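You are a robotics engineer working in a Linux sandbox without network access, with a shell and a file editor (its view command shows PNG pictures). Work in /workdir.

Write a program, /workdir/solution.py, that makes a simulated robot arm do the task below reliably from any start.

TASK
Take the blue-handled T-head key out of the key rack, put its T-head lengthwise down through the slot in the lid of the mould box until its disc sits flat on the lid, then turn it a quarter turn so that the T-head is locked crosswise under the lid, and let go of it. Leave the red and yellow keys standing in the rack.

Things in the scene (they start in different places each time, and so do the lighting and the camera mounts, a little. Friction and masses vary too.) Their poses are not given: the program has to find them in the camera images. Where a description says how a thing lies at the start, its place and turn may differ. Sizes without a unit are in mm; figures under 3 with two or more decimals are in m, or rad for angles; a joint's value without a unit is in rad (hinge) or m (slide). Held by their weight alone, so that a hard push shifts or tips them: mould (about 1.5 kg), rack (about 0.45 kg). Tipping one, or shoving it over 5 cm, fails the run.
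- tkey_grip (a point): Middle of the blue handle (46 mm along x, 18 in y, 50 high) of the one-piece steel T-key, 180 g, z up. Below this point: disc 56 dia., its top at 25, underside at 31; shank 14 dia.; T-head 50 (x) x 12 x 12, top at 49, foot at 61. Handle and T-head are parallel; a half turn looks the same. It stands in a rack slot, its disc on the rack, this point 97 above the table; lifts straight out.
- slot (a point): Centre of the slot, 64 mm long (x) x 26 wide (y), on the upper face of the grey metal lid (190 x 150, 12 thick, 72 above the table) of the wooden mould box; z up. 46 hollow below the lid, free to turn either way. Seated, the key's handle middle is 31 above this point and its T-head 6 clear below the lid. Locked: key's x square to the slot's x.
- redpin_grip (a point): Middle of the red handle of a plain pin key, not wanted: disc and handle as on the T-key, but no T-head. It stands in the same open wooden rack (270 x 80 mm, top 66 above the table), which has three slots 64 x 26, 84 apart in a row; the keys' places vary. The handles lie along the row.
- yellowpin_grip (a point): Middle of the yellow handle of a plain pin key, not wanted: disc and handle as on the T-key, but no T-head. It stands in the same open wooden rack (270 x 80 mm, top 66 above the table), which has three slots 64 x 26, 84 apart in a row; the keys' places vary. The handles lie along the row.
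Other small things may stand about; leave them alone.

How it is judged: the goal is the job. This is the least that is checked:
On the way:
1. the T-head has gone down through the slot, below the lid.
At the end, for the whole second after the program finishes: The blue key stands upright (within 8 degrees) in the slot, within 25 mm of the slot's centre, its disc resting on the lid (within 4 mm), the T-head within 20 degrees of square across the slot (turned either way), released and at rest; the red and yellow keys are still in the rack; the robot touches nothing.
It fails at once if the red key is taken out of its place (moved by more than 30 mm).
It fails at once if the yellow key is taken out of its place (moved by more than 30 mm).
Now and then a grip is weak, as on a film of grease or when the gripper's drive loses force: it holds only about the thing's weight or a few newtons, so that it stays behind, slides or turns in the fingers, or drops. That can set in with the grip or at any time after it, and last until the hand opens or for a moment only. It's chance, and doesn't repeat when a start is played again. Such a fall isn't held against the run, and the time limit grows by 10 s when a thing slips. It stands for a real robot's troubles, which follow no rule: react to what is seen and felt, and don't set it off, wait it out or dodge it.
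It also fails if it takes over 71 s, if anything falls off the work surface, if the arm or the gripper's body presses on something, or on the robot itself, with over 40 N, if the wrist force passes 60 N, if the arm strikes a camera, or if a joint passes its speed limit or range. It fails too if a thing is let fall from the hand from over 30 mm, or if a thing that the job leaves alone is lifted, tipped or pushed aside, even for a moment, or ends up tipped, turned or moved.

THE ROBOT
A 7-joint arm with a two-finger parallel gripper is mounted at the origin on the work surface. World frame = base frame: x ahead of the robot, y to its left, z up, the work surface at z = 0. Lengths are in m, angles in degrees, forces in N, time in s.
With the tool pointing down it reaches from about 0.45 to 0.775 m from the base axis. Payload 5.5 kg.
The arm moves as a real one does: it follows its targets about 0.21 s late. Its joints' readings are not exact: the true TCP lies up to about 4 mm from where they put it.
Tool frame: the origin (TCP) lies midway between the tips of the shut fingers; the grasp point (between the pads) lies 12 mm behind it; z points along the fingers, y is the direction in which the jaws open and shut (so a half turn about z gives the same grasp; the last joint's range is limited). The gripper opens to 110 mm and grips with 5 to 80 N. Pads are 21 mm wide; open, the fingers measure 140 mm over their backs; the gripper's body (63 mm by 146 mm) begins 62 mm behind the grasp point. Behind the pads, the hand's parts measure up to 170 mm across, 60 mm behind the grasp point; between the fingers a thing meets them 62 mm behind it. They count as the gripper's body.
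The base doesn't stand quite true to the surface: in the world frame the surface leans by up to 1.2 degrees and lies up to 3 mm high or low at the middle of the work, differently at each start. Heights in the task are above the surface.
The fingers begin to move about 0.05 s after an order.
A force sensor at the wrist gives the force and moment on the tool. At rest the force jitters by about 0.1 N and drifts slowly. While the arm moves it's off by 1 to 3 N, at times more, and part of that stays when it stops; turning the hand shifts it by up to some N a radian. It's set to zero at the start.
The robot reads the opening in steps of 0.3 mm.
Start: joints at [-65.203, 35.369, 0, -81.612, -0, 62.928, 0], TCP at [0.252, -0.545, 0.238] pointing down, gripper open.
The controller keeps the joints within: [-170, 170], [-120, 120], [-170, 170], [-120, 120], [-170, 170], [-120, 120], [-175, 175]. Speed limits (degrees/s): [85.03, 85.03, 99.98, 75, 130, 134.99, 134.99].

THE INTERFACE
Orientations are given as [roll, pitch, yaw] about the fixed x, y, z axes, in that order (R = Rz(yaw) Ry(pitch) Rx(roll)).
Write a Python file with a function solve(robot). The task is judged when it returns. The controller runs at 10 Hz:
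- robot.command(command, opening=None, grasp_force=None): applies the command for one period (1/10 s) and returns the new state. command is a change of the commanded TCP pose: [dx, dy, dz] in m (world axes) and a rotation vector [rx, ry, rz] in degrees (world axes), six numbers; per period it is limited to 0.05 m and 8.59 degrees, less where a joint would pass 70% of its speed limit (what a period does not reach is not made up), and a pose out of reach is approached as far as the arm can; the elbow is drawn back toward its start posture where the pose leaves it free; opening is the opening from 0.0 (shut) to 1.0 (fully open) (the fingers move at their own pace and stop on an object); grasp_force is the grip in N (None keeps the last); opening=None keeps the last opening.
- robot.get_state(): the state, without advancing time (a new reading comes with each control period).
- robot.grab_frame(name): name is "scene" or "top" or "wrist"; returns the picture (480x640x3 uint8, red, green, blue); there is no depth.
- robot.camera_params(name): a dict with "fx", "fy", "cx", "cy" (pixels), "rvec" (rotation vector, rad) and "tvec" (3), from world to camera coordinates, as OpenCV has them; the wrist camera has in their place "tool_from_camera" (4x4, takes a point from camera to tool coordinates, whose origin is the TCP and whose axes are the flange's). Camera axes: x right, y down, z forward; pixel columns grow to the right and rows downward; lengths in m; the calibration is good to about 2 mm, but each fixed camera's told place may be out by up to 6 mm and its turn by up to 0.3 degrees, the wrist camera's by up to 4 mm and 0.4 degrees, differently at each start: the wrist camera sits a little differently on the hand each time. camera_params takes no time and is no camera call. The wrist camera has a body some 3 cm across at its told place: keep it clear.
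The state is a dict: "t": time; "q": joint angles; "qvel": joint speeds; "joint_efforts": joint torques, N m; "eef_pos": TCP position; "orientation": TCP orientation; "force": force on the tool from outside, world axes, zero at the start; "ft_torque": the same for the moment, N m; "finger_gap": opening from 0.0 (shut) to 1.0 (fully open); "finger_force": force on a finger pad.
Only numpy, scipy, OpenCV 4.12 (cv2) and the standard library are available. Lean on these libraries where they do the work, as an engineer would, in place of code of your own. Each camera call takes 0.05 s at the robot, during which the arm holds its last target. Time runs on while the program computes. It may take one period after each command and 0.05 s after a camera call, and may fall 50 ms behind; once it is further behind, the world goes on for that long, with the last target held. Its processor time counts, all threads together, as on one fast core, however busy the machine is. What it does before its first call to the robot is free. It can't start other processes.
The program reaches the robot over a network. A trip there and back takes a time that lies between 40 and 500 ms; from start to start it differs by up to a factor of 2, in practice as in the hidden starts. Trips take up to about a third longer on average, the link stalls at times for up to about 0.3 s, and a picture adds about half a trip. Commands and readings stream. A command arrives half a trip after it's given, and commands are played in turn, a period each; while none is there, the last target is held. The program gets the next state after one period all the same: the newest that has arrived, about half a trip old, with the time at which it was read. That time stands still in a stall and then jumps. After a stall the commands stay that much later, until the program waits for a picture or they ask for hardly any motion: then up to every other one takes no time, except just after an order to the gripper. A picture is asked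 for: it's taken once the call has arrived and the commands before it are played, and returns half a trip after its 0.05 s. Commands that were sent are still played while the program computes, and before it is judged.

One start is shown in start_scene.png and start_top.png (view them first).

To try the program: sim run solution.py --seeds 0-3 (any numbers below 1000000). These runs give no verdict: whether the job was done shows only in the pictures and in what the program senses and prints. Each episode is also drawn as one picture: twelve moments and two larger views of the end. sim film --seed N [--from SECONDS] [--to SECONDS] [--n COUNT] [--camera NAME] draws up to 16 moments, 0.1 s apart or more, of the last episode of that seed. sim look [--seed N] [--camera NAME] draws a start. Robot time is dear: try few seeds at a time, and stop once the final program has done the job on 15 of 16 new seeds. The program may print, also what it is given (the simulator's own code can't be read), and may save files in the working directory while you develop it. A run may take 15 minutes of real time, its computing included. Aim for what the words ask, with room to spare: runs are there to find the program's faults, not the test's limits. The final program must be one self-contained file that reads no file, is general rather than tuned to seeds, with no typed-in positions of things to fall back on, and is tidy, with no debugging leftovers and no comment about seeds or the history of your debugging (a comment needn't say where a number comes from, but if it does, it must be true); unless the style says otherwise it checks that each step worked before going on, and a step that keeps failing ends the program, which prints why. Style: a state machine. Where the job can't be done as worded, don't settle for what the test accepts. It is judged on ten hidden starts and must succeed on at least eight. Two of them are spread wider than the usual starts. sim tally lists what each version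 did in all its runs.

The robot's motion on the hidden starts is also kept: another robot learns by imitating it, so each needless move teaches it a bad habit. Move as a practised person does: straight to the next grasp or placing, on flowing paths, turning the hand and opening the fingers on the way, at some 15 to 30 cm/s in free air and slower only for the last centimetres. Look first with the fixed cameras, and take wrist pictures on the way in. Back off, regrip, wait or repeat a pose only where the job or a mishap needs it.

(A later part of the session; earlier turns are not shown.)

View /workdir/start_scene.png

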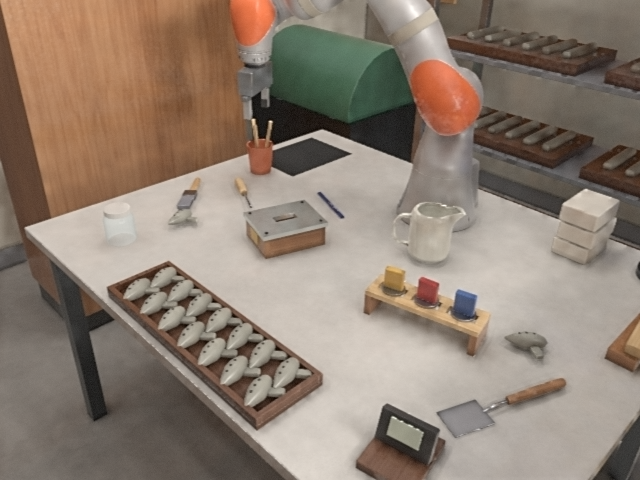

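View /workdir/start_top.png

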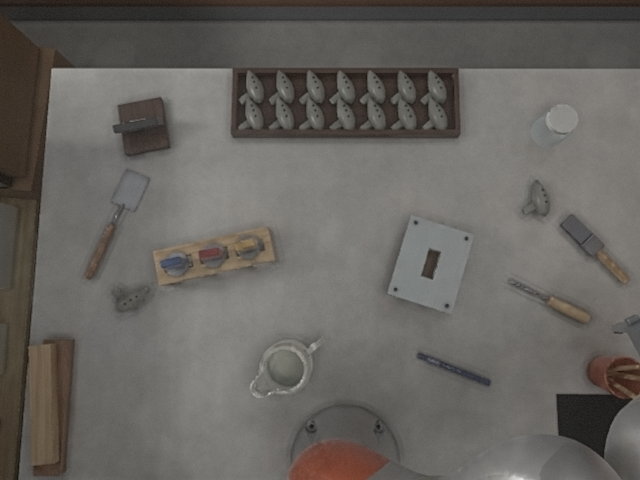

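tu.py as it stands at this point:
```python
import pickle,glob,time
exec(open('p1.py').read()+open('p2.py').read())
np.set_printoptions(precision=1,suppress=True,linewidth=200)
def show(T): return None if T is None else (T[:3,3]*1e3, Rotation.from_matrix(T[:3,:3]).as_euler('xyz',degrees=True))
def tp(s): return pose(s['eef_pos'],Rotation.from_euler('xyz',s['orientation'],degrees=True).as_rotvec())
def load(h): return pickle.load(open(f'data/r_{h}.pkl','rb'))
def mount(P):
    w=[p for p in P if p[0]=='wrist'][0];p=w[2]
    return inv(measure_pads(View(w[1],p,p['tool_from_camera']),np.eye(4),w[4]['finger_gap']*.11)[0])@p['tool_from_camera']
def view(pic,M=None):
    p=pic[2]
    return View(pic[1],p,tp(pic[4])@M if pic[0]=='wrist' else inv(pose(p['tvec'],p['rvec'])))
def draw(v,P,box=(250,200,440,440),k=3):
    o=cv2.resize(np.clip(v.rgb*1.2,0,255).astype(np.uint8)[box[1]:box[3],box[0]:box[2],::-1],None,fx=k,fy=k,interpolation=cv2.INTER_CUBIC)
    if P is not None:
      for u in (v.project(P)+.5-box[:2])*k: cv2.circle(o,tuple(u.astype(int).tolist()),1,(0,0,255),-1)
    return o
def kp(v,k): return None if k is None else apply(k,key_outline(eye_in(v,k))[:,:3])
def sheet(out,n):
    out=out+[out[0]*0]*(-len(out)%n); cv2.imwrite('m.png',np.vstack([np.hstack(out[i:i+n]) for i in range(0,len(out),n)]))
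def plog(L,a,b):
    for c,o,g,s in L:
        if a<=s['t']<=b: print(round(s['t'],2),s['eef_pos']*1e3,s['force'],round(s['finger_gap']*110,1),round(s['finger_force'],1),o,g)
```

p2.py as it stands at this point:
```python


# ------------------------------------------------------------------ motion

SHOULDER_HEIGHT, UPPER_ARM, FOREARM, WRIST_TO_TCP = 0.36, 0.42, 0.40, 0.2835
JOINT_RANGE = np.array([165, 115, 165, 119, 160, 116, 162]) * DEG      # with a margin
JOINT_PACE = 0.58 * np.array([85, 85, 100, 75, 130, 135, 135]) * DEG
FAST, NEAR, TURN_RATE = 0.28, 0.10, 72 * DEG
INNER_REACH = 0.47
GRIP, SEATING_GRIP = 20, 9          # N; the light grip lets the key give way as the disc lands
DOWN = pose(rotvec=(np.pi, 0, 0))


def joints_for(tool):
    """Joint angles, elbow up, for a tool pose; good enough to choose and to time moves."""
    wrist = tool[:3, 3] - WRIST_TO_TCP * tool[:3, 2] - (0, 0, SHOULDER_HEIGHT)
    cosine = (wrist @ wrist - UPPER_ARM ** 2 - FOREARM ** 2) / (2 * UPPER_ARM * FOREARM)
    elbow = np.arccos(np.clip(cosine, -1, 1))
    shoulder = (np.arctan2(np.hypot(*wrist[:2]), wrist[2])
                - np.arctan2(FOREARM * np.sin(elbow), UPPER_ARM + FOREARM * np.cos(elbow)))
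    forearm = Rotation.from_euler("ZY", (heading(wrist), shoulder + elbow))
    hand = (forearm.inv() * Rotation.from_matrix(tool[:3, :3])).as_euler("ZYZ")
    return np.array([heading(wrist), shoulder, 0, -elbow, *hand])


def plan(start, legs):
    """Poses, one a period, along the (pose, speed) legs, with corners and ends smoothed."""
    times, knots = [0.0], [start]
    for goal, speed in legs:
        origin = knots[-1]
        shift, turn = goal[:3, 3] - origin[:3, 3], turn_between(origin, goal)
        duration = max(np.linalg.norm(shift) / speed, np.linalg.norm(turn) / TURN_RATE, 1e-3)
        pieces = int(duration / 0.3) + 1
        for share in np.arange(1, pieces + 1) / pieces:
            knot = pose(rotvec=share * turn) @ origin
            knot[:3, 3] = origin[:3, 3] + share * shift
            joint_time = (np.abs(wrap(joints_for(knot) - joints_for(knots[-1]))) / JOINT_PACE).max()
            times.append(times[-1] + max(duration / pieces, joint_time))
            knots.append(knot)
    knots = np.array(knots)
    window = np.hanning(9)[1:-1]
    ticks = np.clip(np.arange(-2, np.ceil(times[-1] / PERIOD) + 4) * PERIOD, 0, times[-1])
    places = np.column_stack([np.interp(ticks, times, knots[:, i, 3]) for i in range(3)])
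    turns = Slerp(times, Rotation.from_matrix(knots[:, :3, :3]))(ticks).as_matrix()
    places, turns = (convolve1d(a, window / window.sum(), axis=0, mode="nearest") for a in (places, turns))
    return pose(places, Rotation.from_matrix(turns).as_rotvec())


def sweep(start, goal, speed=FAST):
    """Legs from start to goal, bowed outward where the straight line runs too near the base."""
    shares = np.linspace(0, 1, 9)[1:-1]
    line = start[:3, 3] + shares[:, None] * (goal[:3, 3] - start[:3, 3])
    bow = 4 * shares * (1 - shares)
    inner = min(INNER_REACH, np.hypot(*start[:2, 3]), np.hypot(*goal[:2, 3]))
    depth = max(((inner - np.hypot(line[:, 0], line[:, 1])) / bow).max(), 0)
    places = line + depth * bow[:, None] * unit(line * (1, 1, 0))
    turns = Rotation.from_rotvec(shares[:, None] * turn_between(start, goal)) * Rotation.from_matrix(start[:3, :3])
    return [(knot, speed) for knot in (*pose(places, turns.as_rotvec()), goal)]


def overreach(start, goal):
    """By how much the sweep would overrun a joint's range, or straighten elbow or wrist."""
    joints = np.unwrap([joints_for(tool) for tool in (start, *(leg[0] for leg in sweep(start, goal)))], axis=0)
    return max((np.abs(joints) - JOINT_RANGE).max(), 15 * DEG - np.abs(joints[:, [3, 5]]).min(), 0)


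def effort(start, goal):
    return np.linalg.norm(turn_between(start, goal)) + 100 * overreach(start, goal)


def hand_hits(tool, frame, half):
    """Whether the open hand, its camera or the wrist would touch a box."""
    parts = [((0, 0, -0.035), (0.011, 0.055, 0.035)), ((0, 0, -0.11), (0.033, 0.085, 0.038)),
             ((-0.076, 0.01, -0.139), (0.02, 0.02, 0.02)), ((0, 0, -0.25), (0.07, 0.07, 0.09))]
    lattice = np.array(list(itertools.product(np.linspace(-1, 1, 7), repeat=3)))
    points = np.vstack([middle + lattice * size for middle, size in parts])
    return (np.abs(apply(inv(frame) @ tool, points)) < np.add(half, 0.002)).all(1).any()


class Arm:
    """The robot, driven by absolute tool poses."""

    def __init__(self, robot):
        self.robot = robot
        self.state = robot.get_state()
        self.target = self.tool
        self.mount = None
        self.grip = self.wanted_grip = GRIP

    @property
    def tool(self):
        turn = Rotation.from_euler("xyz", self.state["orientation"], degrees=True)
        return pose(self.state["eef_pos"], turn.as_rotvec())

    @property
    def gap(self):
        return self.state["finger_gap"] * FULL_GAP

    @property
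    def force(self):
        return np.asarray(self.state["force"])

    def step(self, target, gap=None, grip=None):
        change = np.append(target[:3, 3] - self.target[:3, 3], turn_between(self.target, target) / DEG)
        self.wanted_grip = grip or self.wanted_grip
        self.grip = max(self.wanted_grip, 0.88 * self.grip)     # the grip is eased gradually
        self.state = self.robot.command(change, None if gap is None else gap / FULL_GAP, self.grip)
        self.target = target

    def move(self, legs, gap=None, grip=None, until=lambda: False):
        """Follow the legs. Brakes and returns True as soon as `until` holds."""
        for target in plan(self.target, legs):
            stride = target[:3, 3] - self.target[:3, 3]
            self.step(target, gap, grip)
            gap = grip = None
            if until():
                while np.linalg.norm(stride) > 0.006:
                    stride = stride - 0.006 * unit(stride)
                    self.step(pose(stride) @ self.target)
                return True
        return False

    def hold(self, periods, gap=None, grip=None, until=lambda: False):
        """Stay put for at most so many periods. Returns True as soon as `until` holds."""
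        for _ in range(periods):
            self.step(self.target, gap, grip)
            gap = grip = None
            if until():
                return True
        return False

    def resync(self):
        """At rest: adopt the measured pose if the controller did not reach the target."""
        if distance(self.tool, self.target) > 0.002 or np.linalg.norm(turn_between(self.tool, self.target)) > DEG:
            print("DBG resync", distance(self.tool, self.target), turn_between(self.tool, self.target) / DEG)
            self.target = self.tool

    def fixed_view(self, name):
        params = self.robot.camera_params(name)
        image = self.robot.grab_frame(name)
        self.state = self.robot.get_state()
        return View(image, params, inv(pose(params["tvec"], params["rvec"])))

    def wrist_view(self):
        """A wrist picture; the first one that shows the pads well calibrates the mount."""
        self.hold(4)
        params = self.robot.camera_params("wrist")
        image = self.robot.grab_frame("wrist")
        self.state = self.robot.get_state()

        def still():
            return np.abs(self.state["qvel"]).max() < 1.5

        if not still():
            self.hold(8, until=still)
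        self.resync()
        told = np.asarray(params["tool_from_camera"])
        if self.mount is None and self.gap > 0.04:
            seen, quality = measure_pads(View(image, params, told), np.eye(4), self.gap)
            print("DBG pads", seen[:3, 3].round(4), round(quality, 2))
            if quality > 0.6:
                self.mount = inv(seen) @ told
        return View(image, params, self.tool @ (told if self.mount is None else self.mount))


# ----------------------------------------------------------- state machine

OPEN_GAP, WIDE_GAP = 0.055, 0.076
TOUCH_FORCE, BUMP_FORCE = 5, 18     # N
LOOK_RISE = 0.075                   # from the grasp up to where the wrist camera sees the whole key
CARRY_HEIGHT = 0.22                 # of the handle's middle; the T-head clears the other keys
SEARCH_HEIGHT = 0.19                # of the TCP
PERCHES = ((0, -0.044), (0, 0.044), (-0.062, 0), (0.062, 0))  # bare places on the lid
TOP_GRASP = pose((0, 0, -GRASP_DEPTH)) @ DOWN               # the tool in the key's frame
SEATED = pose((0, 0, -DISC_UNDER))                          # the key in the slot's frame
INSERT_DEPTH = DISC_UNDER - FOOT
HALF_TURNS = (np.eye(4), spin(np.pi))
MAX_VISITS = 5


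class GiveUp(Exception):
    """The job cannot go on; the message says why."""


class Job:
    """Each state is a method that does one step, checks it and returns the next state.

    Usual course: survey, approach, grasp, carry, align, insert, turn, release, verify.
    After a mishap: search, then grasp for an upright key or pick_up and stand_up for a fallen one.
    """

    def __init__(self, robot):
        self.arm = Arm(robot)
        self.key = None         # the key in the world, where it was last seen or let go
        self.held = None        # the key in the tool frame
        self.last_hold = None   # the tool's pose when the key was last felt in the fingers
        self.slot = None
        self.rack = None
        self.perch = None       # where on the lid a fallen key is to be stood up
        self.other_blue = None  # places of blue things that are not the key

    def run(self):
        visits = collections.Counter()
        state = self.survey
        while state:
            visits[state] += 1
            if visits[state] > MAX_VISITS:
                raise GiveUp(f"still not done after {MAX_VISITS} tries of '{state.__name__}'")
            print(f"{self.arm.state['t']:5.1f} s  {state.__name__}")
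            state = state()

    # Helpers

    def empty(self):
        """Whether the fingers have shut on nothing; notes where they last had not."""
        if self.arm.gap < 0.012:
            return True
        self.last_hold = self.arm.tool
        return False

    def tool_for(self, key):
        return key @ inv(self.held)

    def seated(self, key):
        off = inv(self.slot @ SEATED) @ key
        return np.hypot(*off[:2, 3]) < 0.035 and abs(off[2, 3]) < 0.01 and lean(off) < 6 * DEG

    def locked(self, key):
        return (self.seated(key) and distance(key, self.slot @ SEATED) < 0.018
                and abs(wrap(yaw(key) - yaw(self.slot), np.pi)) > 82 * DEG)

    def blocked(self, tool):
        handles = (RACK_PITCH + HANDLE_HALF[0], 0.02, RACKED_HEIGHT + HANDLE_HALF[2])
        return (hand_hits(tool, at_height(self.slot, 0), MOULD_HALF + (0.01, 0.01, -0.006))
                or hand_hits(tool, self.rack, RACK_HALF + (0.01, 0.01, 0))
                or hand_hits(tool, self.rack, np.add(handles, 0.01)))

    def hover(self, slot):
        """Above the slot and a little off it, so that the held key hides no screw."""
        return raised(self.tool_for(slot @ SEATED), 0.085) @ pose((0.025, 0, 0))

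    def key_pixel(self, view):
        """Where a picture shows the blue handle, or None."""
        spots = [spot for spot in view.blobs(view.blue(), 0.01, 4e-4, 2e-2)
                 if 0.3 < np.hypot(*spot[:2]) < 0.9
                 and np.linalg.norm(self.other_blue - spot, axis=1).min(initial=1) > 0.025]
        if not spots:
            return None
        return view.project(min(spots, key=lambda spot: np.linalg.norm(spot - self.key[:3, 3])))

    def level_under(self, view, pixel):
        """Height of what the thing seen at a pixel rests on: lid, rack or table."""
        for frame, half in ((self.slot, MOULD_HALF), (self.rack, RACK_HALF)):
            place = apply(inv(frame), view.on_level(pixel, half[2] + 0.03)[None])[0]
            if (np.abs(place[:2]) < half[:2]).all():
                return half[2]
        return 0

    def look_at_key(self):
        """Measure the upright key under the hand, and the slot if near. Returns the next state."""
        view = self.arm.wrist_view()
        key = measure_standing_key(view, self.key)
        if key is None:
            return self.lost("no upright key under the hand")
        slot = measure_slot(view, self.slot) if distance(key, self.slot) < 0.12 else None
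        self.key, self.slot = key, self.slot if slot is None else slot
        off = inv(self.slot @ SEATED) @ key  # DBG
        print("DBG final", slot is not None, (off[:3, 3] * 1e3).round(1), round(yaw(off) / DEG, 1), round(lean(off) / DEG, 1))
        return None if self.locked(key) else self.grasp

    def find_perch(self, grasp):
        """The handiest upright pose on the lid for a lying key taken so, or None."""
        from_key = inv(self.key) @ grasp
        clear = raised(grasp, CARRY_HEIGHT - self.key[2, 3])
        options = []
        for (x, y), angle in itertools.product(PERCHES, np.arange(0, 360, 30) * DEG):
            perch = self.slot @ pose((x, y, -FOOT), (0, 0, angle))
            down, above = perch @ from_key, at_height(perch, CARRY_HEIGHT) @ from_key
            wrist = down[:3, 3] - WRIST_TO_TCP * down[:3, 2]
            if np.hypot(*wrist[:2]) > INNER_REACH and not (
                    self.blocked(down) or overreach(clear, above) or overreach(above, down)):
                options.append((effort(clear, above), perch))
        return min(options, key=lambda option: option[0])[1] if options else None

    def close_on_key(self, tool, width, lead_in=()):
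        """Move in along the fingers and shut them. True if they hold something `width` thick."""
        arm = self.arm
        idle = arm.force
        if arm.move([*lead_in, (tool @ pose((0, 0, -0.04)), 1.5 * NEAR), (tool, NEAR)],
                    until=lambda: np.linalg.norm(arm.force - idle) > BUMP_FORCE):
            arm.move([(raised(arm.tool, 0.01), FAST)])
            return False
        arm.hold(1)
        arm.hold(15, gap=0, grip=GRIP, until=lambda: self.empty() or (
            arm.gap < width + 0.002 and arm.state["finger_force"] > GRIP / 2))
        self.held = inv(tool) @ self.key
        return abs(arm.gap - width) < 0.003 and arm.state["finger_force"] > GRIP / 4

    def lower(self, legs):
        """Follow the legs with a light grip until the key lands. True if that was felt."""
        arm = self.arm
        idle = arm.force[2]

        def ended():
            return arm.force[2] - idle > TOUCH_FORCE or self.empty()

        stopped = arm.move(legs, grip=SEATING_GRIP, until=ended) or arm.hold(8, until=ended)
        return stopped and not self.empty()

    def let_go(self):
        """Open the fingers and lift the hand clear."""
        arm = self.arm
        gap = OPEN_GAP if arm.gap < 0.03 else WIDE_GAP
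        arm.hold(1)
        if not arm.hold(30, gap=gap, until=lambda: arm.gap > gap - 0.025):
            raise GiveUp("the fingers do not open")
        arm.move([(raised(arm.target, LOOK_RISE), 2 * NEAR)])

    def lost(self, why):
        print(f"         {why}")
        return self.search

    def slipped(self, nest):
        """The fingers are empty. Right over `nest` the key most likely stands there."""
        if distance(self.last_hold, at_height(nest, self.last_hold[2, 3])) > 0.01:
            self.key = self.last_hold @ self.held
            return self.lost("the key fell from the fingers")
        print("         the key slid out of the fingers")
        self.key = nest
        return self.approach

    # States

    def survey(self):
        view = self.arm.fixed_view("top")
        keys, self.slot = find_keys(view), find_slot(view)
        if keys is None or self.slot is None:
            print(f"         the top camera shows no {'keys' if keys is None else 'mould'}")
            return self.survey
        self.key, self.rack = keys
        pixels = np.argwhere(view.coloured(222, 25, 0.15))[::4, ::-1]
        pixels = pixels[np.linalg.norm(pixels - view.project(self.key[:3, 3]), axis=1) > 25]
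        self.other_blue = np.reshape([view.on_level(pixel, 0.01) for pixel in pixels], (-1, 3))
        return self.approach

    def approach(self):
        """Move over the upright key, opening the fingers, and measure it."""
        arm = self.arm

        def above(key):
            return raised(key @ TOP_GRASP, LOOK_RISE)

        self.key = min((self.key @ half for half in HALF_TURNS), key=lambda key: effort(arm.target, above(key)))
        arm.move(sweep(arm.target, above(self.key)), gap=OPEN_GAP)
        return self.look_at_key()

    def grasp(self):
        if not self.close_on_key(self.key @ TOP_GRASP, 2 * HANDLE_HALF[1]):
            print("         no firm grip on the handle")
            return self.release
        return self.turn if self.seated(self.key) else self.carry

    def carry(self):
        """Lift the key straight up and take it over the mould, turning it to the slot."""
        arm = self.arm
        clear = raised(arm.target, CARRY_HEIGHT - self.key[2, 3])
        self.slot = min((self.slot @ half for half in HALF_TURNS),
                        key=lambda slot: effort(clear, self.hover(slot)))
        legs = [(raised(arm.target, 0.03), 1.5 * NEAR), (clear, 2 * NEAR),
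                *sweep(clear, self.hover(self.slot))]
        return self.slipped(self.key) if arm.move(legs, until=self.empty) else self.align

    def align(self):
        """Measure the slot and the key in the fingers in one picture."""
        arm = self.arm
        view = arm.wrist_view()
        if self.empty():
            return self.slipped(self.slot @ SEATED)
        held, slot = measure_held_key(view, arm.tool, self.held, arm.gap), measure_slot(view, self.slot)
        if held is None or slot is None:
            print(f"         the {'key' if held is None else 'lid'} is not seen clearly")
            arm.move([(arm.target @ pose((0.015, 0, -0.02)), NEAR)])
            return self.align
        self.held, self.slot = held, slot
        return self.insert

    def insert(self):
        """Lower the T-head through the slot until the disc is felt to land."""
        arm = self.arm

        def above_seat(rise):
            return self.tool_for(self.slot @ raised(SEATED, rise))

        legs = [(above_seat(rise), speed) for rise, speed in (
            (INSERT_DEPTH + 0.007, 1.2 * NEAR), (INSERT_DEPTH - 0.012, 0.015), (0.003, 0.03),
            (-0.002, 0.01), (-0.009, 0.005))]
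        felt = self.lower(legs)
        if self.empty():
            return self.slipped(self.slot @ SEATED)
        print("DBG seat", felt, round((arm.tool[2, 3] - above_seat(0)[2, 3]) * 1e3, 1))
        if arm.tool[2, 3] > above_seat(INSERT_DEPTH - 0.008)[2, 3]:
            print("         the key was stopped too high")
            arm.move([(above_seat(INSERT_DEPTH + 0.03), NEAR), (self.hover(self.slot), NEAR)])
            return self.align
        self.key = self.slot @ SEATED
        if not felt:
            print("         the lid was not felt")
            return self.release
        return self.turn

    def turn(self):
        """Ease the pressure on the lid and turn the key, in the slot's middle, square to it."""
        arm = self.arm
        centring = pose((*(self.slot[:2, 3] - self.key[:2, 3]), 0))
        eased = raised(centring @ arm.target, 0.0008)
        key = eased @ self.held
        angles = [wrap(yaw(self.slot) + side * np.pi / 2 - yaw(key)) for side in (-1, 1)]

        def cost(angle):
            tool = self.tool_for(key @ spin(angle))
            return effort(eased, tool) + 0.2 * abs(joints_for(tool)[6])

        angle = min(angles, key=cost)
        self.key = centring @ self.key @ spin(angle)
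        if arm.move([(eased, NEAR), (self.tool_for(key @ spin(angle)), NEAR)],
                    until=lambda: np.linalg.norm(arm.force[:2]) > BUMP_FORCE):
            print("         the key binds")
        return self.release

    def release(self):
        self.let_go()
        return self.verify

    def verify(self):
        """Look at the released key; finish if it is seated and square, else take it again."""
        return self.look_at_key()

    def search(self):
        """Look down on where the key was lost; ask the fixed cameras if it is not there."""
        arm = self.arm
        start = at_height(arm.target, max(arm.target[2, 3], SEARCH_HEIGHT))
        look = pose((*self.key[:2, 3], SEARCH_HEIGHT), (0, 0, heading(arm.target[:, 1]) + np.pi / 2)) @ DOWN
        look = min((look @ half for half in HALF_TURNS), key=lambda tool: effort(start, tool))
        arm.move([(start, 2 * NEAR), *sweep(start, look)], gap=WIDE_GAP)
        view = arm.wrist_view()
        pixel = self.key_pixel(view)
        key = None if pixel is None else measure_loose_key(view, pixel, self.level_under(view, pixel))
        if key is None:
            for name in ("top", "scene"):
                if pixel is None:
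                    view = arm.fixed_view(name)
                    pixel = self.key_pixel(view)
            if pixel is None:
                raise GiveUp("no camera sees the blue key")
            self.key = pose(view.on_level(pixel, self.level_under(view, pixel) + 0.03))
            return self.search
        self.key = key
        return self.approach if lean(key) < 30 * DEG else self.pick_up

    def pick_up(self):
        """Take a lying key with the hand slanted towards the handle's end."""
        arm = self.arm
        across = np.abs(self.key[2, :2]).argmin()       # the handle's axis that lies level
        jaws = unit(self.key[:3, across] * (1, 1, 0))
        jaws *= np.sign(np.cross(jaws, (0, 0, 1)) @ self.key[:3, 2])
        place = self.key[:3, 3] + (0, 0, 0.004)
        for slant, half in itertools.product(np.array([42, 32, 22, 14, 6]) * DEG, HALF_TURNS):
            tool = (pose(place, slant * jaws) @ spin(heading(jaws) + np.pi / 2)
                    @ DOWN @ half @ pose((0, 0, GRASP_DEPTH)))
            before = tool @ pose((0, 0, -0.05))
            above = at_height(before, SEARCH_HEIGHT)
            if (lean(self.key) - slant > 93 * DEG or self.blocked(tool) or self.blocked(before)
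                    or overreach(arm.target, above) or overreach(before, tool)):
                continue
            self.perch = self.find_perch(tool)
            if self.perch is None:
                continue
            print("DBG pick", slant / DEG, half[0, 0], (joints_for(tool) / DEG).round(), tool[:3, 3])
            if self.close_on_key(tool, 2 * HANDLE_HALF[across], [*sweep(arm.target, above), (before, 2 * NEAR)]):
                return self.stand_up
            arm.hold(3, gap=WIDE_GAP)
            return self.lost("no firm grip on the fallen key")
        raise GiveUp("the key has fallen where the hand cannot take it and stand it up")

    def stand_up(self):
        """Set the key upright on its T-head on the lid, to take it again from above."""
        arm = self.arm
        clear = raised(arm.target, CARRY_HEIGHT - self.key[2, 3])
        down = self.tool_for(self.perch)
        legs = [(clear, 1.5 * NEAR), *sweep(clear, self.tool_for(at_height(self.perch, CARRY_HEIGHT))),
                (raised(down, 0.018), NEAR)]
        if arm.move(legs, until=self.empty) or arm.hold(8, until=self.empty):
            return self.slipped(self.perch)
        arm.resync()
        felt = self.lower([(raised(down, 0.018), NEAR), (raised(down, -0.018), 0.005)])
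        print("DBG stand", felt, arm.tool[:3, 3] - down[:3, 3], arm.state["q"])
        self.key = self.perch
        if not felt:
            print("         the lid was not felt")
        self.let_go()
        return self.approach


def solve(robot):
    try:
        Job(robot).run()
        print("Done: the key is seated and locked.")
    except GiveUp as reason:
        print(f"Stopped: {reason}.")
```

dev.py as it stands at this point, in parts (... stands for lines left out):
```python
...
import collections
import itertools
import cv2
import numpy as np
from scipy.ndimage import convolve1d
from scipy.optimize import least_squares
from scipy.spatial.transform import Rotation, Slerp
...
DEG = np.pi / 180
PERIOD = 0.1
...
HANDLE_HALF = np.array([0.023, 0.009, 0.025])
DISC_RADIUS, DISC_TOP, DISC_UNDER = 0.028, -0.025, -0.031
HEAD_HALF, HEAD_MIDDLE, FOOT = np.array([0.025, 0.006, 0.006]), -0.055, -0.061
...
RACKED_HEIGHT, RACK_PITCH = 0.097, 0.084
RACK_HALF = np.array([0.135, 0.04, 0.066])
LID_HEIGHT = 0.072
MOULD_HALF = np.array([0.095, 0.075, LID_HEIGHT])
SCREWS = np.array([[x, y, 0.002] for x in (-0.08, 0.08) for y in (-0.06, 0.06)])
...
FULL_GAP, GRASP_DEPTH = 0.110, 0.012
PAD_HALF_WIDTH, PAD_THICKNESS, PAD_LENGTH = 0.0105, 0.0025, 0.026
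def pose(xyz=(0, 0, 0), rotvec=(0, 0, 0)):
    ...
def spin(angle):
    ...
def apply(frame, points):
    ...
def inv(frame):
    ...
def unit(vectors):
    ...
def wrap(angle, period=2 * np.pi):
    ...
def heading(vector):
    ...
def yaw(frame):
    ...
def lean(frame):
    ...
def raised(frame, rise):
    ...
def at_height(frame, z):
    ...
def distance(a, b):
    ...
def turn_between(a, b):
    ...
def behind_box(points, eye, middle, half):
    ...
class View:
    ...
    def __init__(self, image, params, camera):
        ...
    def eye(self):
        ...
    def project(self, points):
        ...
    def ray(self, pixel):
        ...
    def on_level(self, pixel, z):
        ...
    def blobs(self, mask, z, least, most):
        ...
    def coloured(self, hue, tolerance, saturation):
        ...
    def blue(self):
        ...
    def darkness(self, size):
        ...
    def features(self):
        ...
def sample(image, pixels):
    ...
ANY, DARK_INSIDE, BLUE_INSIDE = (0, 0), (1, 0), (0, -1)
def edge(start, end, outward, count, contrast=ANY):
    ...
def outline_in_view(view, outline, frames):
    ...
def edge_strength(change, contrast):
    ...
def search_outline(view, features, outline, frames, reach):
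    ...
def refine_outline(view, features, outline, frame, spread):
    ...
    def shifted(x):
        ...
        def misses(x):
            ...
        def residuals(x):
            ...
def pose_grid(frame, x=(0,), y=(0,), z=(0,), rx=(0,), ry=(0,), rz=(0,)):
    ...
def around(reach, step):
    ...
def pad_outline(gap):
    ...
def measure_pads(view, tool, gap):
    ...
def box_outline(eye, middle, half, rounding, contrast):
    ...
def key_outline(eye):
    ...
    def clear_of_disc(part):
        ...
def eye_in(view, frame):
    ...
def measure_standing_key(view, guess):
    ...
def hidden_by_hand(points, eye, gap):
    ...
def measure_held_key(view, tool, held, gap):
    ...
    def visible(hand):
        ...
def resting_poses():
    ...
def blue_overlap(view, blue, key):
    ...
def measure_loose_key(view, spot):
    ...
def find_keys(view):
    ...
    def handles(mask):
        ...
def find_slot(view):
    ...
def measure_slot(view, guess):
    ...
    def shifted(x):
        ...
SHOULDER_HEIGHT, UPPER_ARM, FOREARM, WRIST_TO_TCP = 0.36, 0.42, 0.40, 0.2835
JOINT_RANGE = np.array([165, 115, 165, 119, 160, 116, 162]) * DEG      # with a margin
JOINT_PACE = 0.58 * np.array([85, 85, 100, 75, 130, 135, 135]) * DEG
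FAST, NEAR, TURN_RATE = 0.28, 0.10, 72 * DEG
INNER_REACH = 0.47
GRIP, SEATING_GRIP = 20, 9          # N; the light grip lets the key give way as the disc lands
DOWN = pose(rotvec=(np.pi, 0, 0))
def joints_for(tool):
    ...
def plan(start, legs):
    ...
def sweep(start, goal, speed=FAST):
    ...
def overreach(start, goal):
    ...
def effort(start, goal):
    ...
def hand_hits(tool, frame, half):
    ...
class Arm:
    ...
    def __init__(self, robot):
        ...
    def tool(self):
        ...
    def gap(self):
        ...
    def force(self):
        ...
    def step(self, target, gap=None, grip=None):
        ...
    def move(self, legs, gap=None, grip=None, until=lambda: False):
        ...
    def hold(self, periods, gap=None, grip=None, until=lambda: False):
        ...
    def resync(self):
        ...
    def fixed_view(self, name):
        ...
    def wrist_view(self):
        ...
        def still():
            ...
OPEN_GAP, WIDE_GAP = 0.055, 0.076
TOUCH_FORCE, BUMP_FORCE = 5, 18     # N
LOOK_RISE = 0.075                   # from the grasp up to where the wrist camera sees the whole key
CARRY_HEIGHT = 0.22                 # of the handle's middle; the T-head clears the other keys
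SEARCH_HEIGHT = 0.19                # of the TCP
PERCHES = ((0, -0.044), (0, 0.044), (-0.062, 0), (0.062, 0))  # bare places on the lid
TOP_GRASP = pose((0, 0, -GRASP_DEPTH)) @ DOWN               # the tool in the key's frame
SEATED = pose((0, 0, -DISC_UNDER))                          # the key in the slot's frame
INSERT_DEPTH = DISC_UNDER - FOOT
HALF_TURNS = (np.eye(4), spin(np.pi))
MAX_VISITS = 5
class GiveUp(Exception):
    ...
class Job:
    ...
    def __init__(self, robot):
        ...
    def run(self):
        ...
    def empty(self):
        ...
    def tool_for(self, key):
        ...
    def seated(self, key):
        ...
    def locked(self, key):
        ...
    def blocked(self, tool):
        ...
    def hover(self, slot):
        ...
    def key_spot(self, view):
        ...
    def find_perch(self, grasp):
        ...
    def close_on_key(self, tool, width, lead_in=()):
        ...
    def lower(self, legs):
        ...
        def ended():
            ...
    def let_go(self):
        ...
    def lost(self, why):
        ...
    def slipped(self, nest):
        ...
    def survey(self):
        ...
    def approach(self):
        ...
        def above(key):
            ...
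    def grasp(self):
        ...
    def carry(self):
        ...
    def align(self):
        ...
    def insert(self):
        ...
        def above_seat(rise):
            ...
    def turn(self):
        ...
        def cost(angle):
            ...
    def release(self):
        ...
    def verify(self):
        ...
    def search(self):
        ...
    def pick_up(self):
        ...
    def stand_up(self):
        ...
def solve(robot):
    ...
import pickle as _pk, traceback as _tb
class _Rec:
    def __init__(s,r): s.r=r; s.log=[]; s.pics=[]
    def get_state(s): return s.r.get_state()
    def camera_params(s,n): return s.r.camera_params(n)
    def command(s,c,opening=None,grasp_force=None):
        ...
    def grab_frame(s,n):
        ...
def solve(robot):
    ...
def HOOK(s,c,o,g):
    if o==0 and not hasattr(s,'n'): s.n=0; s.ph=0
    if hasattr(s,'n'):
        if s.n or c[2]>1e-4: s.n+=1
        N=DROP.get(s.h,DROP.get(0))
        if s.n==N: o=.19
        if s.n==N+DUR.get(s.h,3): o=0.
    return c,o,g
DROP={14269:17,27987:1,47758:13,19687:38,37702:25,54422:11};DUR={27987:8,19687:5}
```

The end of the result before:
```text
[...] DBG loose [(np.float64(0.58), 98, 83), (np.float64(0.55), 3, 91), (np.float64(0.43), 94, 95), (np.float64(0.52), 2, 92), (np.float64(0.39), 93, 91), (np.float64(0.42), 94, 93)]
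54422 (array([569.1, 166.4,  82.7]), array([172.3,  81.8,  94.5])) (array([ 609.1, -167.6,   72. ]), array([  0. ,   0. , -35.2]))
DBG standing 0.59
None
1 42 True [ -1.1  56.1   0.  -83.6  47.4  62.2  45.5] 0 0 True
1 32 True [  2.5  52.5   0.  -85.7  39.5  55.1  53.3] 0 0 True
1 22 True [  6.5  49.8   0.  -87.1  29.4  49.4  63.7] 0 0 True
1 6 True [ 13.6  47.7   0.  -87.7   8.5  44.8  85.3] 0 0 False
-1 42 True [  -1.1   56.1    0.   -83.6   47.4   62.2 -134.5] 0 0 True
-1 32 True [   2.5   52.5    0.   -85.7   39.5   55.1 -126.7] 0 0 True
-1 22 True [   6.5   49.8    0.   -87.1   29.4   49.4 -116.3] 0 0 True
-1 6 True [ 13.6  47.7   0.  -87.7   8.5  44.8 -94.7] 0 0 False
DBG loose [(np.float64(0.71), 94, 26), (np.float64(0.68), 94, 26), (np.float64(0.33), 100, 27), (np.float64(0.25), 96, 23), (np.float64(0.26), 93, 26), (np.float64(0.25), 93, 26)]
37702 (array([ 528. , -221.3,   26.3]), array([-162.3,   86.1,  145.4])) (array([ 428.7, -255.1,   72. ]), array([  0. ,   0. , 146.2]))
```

```bash
cd /workdir; python3 - <<'E'
def rep(a,b):
    global s
    assert a in s,a
    s=s.replace(a,b)
s=open('p2.py').read()
rep('''    parts = [((0, 0, -0.035), (0.011, 0.055, 0.035)), ((0, 0, -0.11), (0.033, 0.085, 0.038)),
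             ((-0.076''','''    parts = [((0, -0.046, -0.035), (0.011, 0.008, 0.035)), ((0, 0.046, -0.035), (0.011, 0.008, 0.035)),
             ((0, 0, -0.11), (0.033, 0.085, 0.038)),
             ((-0.076''')
a=s.index("    def find_perch");b=s.index("            down, above = perch")
s=s[:a]+'''    def standing_perches(self):
        """Poses for the key, upright on its T-head, on bare parts of the lid."""
        return [self.slot @ pose((x, y, -FOOT), (0, 0, angle))
                for x, y in ((0, -0.044), (0, 0.044), (-0.062, 0), (0.062, 0))
                for angle in np.arange(0, 360, 30) * DEG]

    def lying_perches(self):
        """Poses for the key, lying as it does, beyond the slot's ends and pointing away from the rack."""
        away = self.slot[:3, 1] * np.sign(self.slot[:3, 1] @ (self.slot[:3, 3] - self.rack[:3, 3]))
        turned = spin(heading(away) - heading(self.key[:3, 2])) @ pose(-self.key[:3, 3]) @ self.key
        underside = -(DISC_TOP + DISC_UNDER) / 2 * self.key[2, 2] + DISC_RADIUS * np.sin(lean(self.key))
        return [pose(place) @ turned
                for place in apply(self.slot, np.array([[x, 0, underside] for x in (-0.058, 0.058)]))]

    def best_perch(self, grasp, perches):
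        """The perch that is reached most easily with the key taken so, or None."""
        from_key = inv(self.key) @ grasp
        clear = raised(grasp, CARRY_HEIGHT - self.key[2, 3])
        options = []
        for perch in perches:
'''+s[b:]
rep('''"""Take a lying key with the hand slanted towards the handle's end."""''','''"""Take a lying key with the hand slanted towards the handle's end, to stand it up;
        failing that from straight above, to lay it down where it can be taken so."""''')
rep('''        for slant, half in itertools.product(np.array([42, 32, 22, 14, 6]) * DEG, HALF_TURNS):''','''        ways = [(slant, self.standing_perches()) for slant in np.array([42, 32, 22, 14, 6]) * DEG
                if lean(self.key) - slant < 93 * DEG] + [(0, self.lying_perches())]
        for (slant, perches), half in itertools.product(ways, HALF_TURNS):''')
rep('''if (lean(self.key) - slant > 93 * DEG or self.blocked(tool) or self.blocked(before)
                    or overreach(arm.target, above) or overreach(before, tool)):''','''if (self.blocked(tool) or self.blocked(before)
                    or overreach(arm.target, above) or overreach(before, tool)):''')
rep("self.find_perch(tool)","self.best_perch(tool, perches)")
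rep("cannot take it and stand it up","cannot take it")
rep("stand_up","set_down")
rep('''"""Set the key upright on its T-head on the lid, to take it again from above."""''','''"""Set the picked-up key on its perch on the lid, to take it anew."""''')
rep('''        self.let_go()
        return self.approach''','''        self.let_go()
        return self.approach if lean(self.key) < 30 * DEG else self.search''')
rep("is to be stood up","is to be set down");rep("MAX_VISITS = 5","MAX_VISITS = 6")
open('p2.py','w').write(s)
E
(cat p1.py p2.py rec.py hook.py; echo "DROP={14269:17,27987:1,47758:13,19687:38,37702:25,54422:11};DUR={27987:8,19687:5}") > dev.py; sim run dev.py --seeds 15,16,17,19 | grep -vE "DBG (pads|screws|loose|held|standing)"
```

```text
seed 15: ran (26.25 s, 0.26 s of it while the program computed)
  peaks (forces smoothed over 0.04 s; joint_speed as a share of its limit): {'wrist_N': 17.27, 'joint_speed': 0.56}
  printed:
    REC 27987
      0.0 s  survey
      0.4 s  approach
    DBG final False [ 180.6 -272.8   -7.8] -71.6 0.3
      4.7 s  grasp
      6.9 s  carry
             the key slid out of the fingers
      8.6 s  approach
    DBG final False [ 180.3 -272.4   -7. ] -72.2 0.8
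     10.7 s  grasp
     12.7 s  carry
     15.5 s  align
     -0.31 -0.  ]
     16.4 s  insert
    DBG seat True -0.3
     20.0 s  turn
     21.9 s  release
     23.5 s  verify
    DBG final True [-0.6 -0.2 -1.8] 90.2 0.4
    Done: the key is seated and locked.
seed 16: ran (13.32 s, 0.17 s of it while the program computed)
  peaks (forces smoothed over 0.04 s; joint_speed as a share of its limit): {'wrist_N': 3.25, 'joint_speed': 0.53}
  printed:
    REC 47758
      0.0 s  survey
      0.3 s  approach
    DBG final False [-137.3 -407.7   -3.3] -73.8 0.1
      4.7 s  grasp
      6.7 s  carry
             the key fell from the fingers
      9.0 s  search
    Stopped: no camera sees the blue key.
seed 17: stopped at 11.74 s: the force at the wrist passed 60 N (11.74 s, 0.07 s of it while the program computed)
  peaks (forces smoothed over 0.04 s; joint_speed as a share of its limit): {'wrist_N': 61.93, 'joint_speed': 0.54}
  printed:
    REC 19687
      0.0 s  survey
      0.4 s  approach
    DBG final False [  82.6 -247.    -5.4] -74.5 0.4
      4.3 s  grasp
      6.5 s  carry
      9.1 s  align
      0.3  -0.01]
     10.2 s  insert
seed 19: ran (44.52 s, 1.47 s of it while the program computed)
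  peaks (forces smoothed over 0.04 s; joint_speed as a share of its limit): {'wrist_N': 17.93, 'joint_speed': 0.69}
  printed:
    REC 54422
      0.0 s  survey
      0.3 s  approach
    DBG final False [-193.5  223.1   -3.7] 138.0 0.5
      4.6 s  grasp
      6.6 s  carry
             the key fell from the fingers
      8.7 s  search
     10.9 s  search
     13.4 s  pick_up
    DBG pick 6.0 1.0 [ 19.  47.   0. -88.  -8.  46. -79.] [0.56752929 0.16299196 0.07934037]
     18.2 s  set_down
    DBG resync 0.006310475428188352 [ 1.91889192  0.10735055 -0.45816386]
    DBG stand True [4.95127241e-06 4.11100684e-05 7.85202697e-03] [ -45.28060349   87.70336274   32.83476589  -43.50919712   38.83397128
       99.72958885 -124.68467724]
     27.4 s  approach
      0.   -0.03]
    DBG final True [  0.4 -46.8  27.9] 120.2 0.2
     30.1 s  grasp
     32.1 s  carry
     34.1 s  align
     -0.16  0.01]
     35.0 s  insert
    DBG seat True -2.1
     38.6 s  turn
     40.5 s  release
     42.0 s  verify
    DBG final True [0.2 1.6 0.3] -88.7 0.2
    Done: the key is seated and locked.
seed 15 drawn, picture: /workdir/pics/film_40_15.png
seed 16 drawn, picture: /workdir/pics/film_40_16.png
seed 17 drawn, picture: /workdir/pics/film_40_17.png
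seed 19 drawn, picture: /workdir/pics/film_40_19.png
4 run
```

```bash
cd /workdir; python3 -c "
from tu import *
L,P=load(47758);M=mount(P);sheet([draw(view(p,M),None,(0,0,640,480),1) for p in P[2:]],3)"
```

View /workdir/m.png

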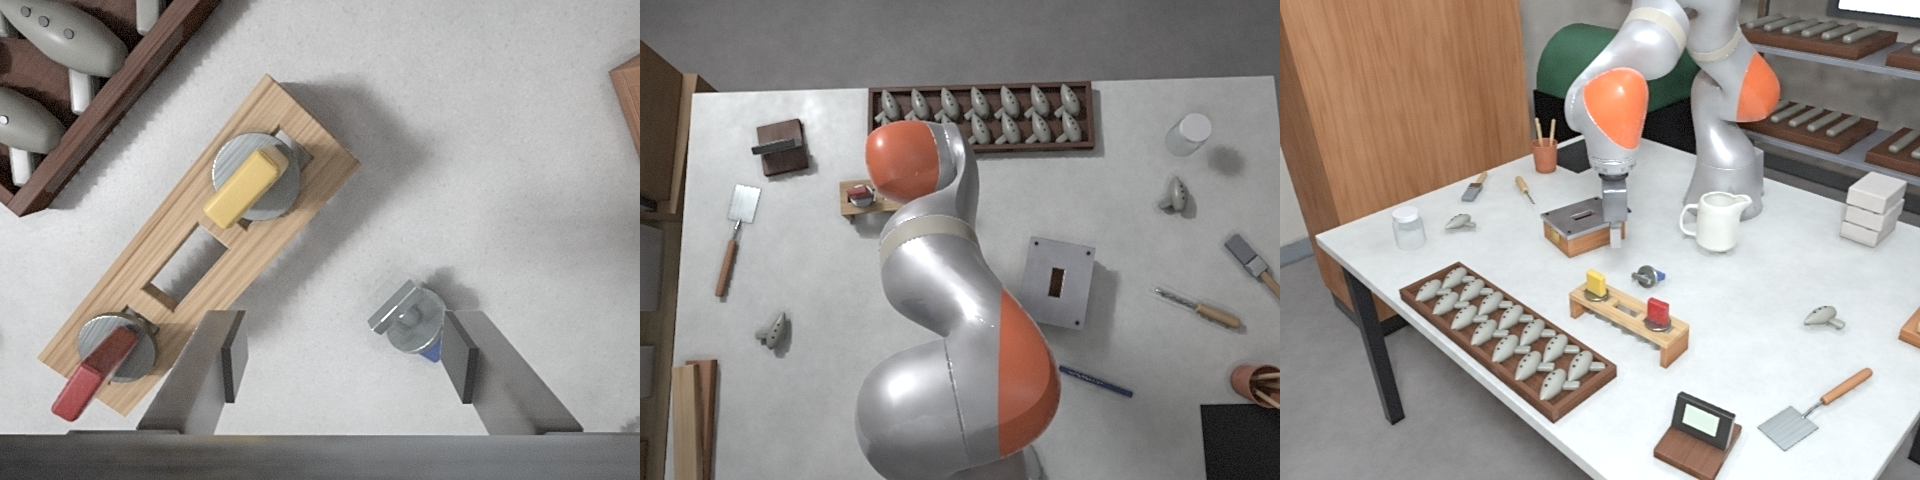

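```bash
cd /workdir; python3 - <<'E'
def rep(a,b):
    global s
    assert a in s,a
    s=s.replace(a,b)
s=open('p2.py').read()
a=s.index('        """Where a picture shows the blue handle');b=s.index("    def level_under")
s=s[:a]+'''        """Where a picture shows the blue handle, or else a corner of it. None if nowhere."""
        for least in (4e-4, 0.7e-4):
            spots = [spot for spot in view.blobs(view.blue(), 0.01, least, 2e-2)
                     if 0.3 < np.hypot(*spot[:2]) < 0.9
                     and np.linalg.norm(self.other_blue - spot, axis=1).min(initial=1) > 0.025]
            if spots:
                return view.project(min(spots, key=lambda spot: np.linalg.norm(spot - self.key[:3, 3])))
        return None

'''+s[b:]
rep("SEATED), 0.085)","SEATED), 0.062)")
rep('''        legs = [(raised(arm.target, 0.03), 1.5 * NEAR), (clear, 2 * NEAR),
                *sweep(clear, self.hover(self.slot))]''','''        hover = self.hover(self.slot)
        legs = [(raised(arm.target, 0.03), 1.5 * NEAR), (clear, 2 * NEAR),
                *sweep(clear, raised(hover, 0.03))[:-1], (hover, 2 * NEAR)]''')
rep("(INSERT_DEPTH + 0.007, 1.2 * NEAR)","(INSERT_DEPTH + 0.007, NEAR)")
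rep("above_seat(INSERT_DEPTH + 0.03), NEAR)","above_seat(INSERT_DEPTH + 0.025), NEAR)")
open('p2.py','w').write(s)
E
(cat p1.py p2.py rec.py hook.py; echo "DROP={47758:13,19687:38,23905:50};DUR={19687:5,23905:40}") > dev.py; sim run dev.py --seeds 16,17,20 | grep -vE "DBG (pads|loose|held|standing)"
```

```text
seed 16: ran (35.98 s, 3.04 s of it while the program computed)
  peaks (forces smoothed over 0.04 s; joint_speed as a share of its limit): {'wrist_N': 16.57, 'joint_speed': 0.56}
  printed:
    REC 47758
      0.0 s  survey
      0.3 s  approach
    DBG final False [-137.3 -407.7   -3.3] -73.9 0.1
      4.7 s  grasp
      6.6 s  carry
             the key fell from the fingers
      8.9 s  search
     11.0 s  search
     13.4 s  pick_up
    DBG pick 0.0 -1.0 [  16.   47.    0. -103.   -0.   29.   13.] [0.4850045  0.14014151 0.0113612 ]
     16.8 s  set_down
    DBG stand True [-1.95118581e-06 -3.68536304e-06  6.73514245e-03] [ -21.78448254   39.74695889    1.58582346 -101.80138026   -1.62184375
       38.474583    -96.4435996 ]
     26.6 s  search
     28.2 s  search
     30.2 s  search
     32.1 s  search
    Stopped: still not done after 6 tries of 'search'.
seed 17: ran (29.12 s, 0.28 s of it while the program computed)
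  peaks (forces smoothed over 0.04 s; joint_speed as a share of its limit): {'wrist_N': 51.65, 'joint_speed': 0.54}
  printed:
    REC 19687
      0.0 s  survey
      0.4 s  approach
    DBG final False [  82.6 -247.    -5.4] -74.5 0.4
      4.3 s  grasp
      6.5 s  carry
      9.2 s  align
    DBG screws [ True  True  True  True] [ 0.11  0.07 -0.19 -0.22  0.07 -0.27  0.02  0.45 -0.2   0.17 -0.05 -0.52
      0.31 -0.02]
     10.2 s  insert
    DBG seat True 39.9
             the key was stopped too high
     12.8 s  align
             the key slid out of the fingers
     13.7 s  approach
    DBG final False [-25.7  -2.8   1.7] 18.9 0.1
     15.5 s  grasp
     17.6 s  turn
     19.5 s  release
     21.1 s  verify
    DBG screws [ True  True  True False] [-0.17 -0.19  0.03  0.26  0.14 -0.03 -0.44 -0.05  0.   -0.37 -0.14  0.12]
    DBG final True [21.4  1.1 -0.3] 89.1 0.4
     22.0 s  grasp
     24.1 s  turn
     25.0 s  release
     26.6 s  verify
    DBG screws [ True False  True  True] [-0.25  0.35 -0.27 -0.68  0.6   0.38  0.01 -0.01  0.01 -0.11  0.28 -0.01]
    DBG final True [-0.3 -0.6  1.2] 90.5 0.7
    Done: the key is seated and locked.
seed 20: ran (29.77 s, 0.92 s of it while the program computed)
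  peaks (forces smoothed over 0.04 s; joint_speed as a share of its limit): {'wrist_N': 9.16, 'joint_speed': 0.54}
  printed:
    REC 23905
      0.0 s  survey
      0.3 s  approach
    DBG final False [-191.1 -304.    -4.7] -63.4 0.3
      4.7 s  grasp
      6.7 s  carry
      9.5 s  align
    DBG screws [ True  True  True  True] [ 0.32 -0.33 -0.09 -0.7   1.42  0.82 -1.71  0.47 -0.01 -0.05  0.04  0.27
     -0.21  0.01]
     10.3 s  insert
    DBG seat False -9.0
             the lid was not felt
     15.9 s  release
     17.4 s  verify
             no upright key under the hand
     18.2 s  search
     19.9 s  approach
    DBG screws [ True  True False  True] [-0.28 -1.23 -0.71  1.39  1.22 -0.19  0.   -0.04  0.01  0.29  0.57 -0.05]
    DBG final True [ 0.4  3.2 -0.7] 1.0 0.3
     22.1 s  grasp
     24.0 s  turn
     25.9 s  release
     27.4 s  verify
    DBG screws [ True  True False  True] [ 0.6   0.07 -0.45 -0.43 -0.07  0.37 -0.04  0.01  0.05 -0.31 -0.01  0.02]
    DBG final True [ 1.9 -0.4 -1.8] -90.2 0.1
    Done: the key is seated and locked.
seed 16 drawn, picture: /workdir/pics/film_43_16.png
seed 17 drawn, picture: /workdir/pics/film_43_17.png
seed 20 drawn, picture: /workdir/pics/film_43_20.png
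3 run
```

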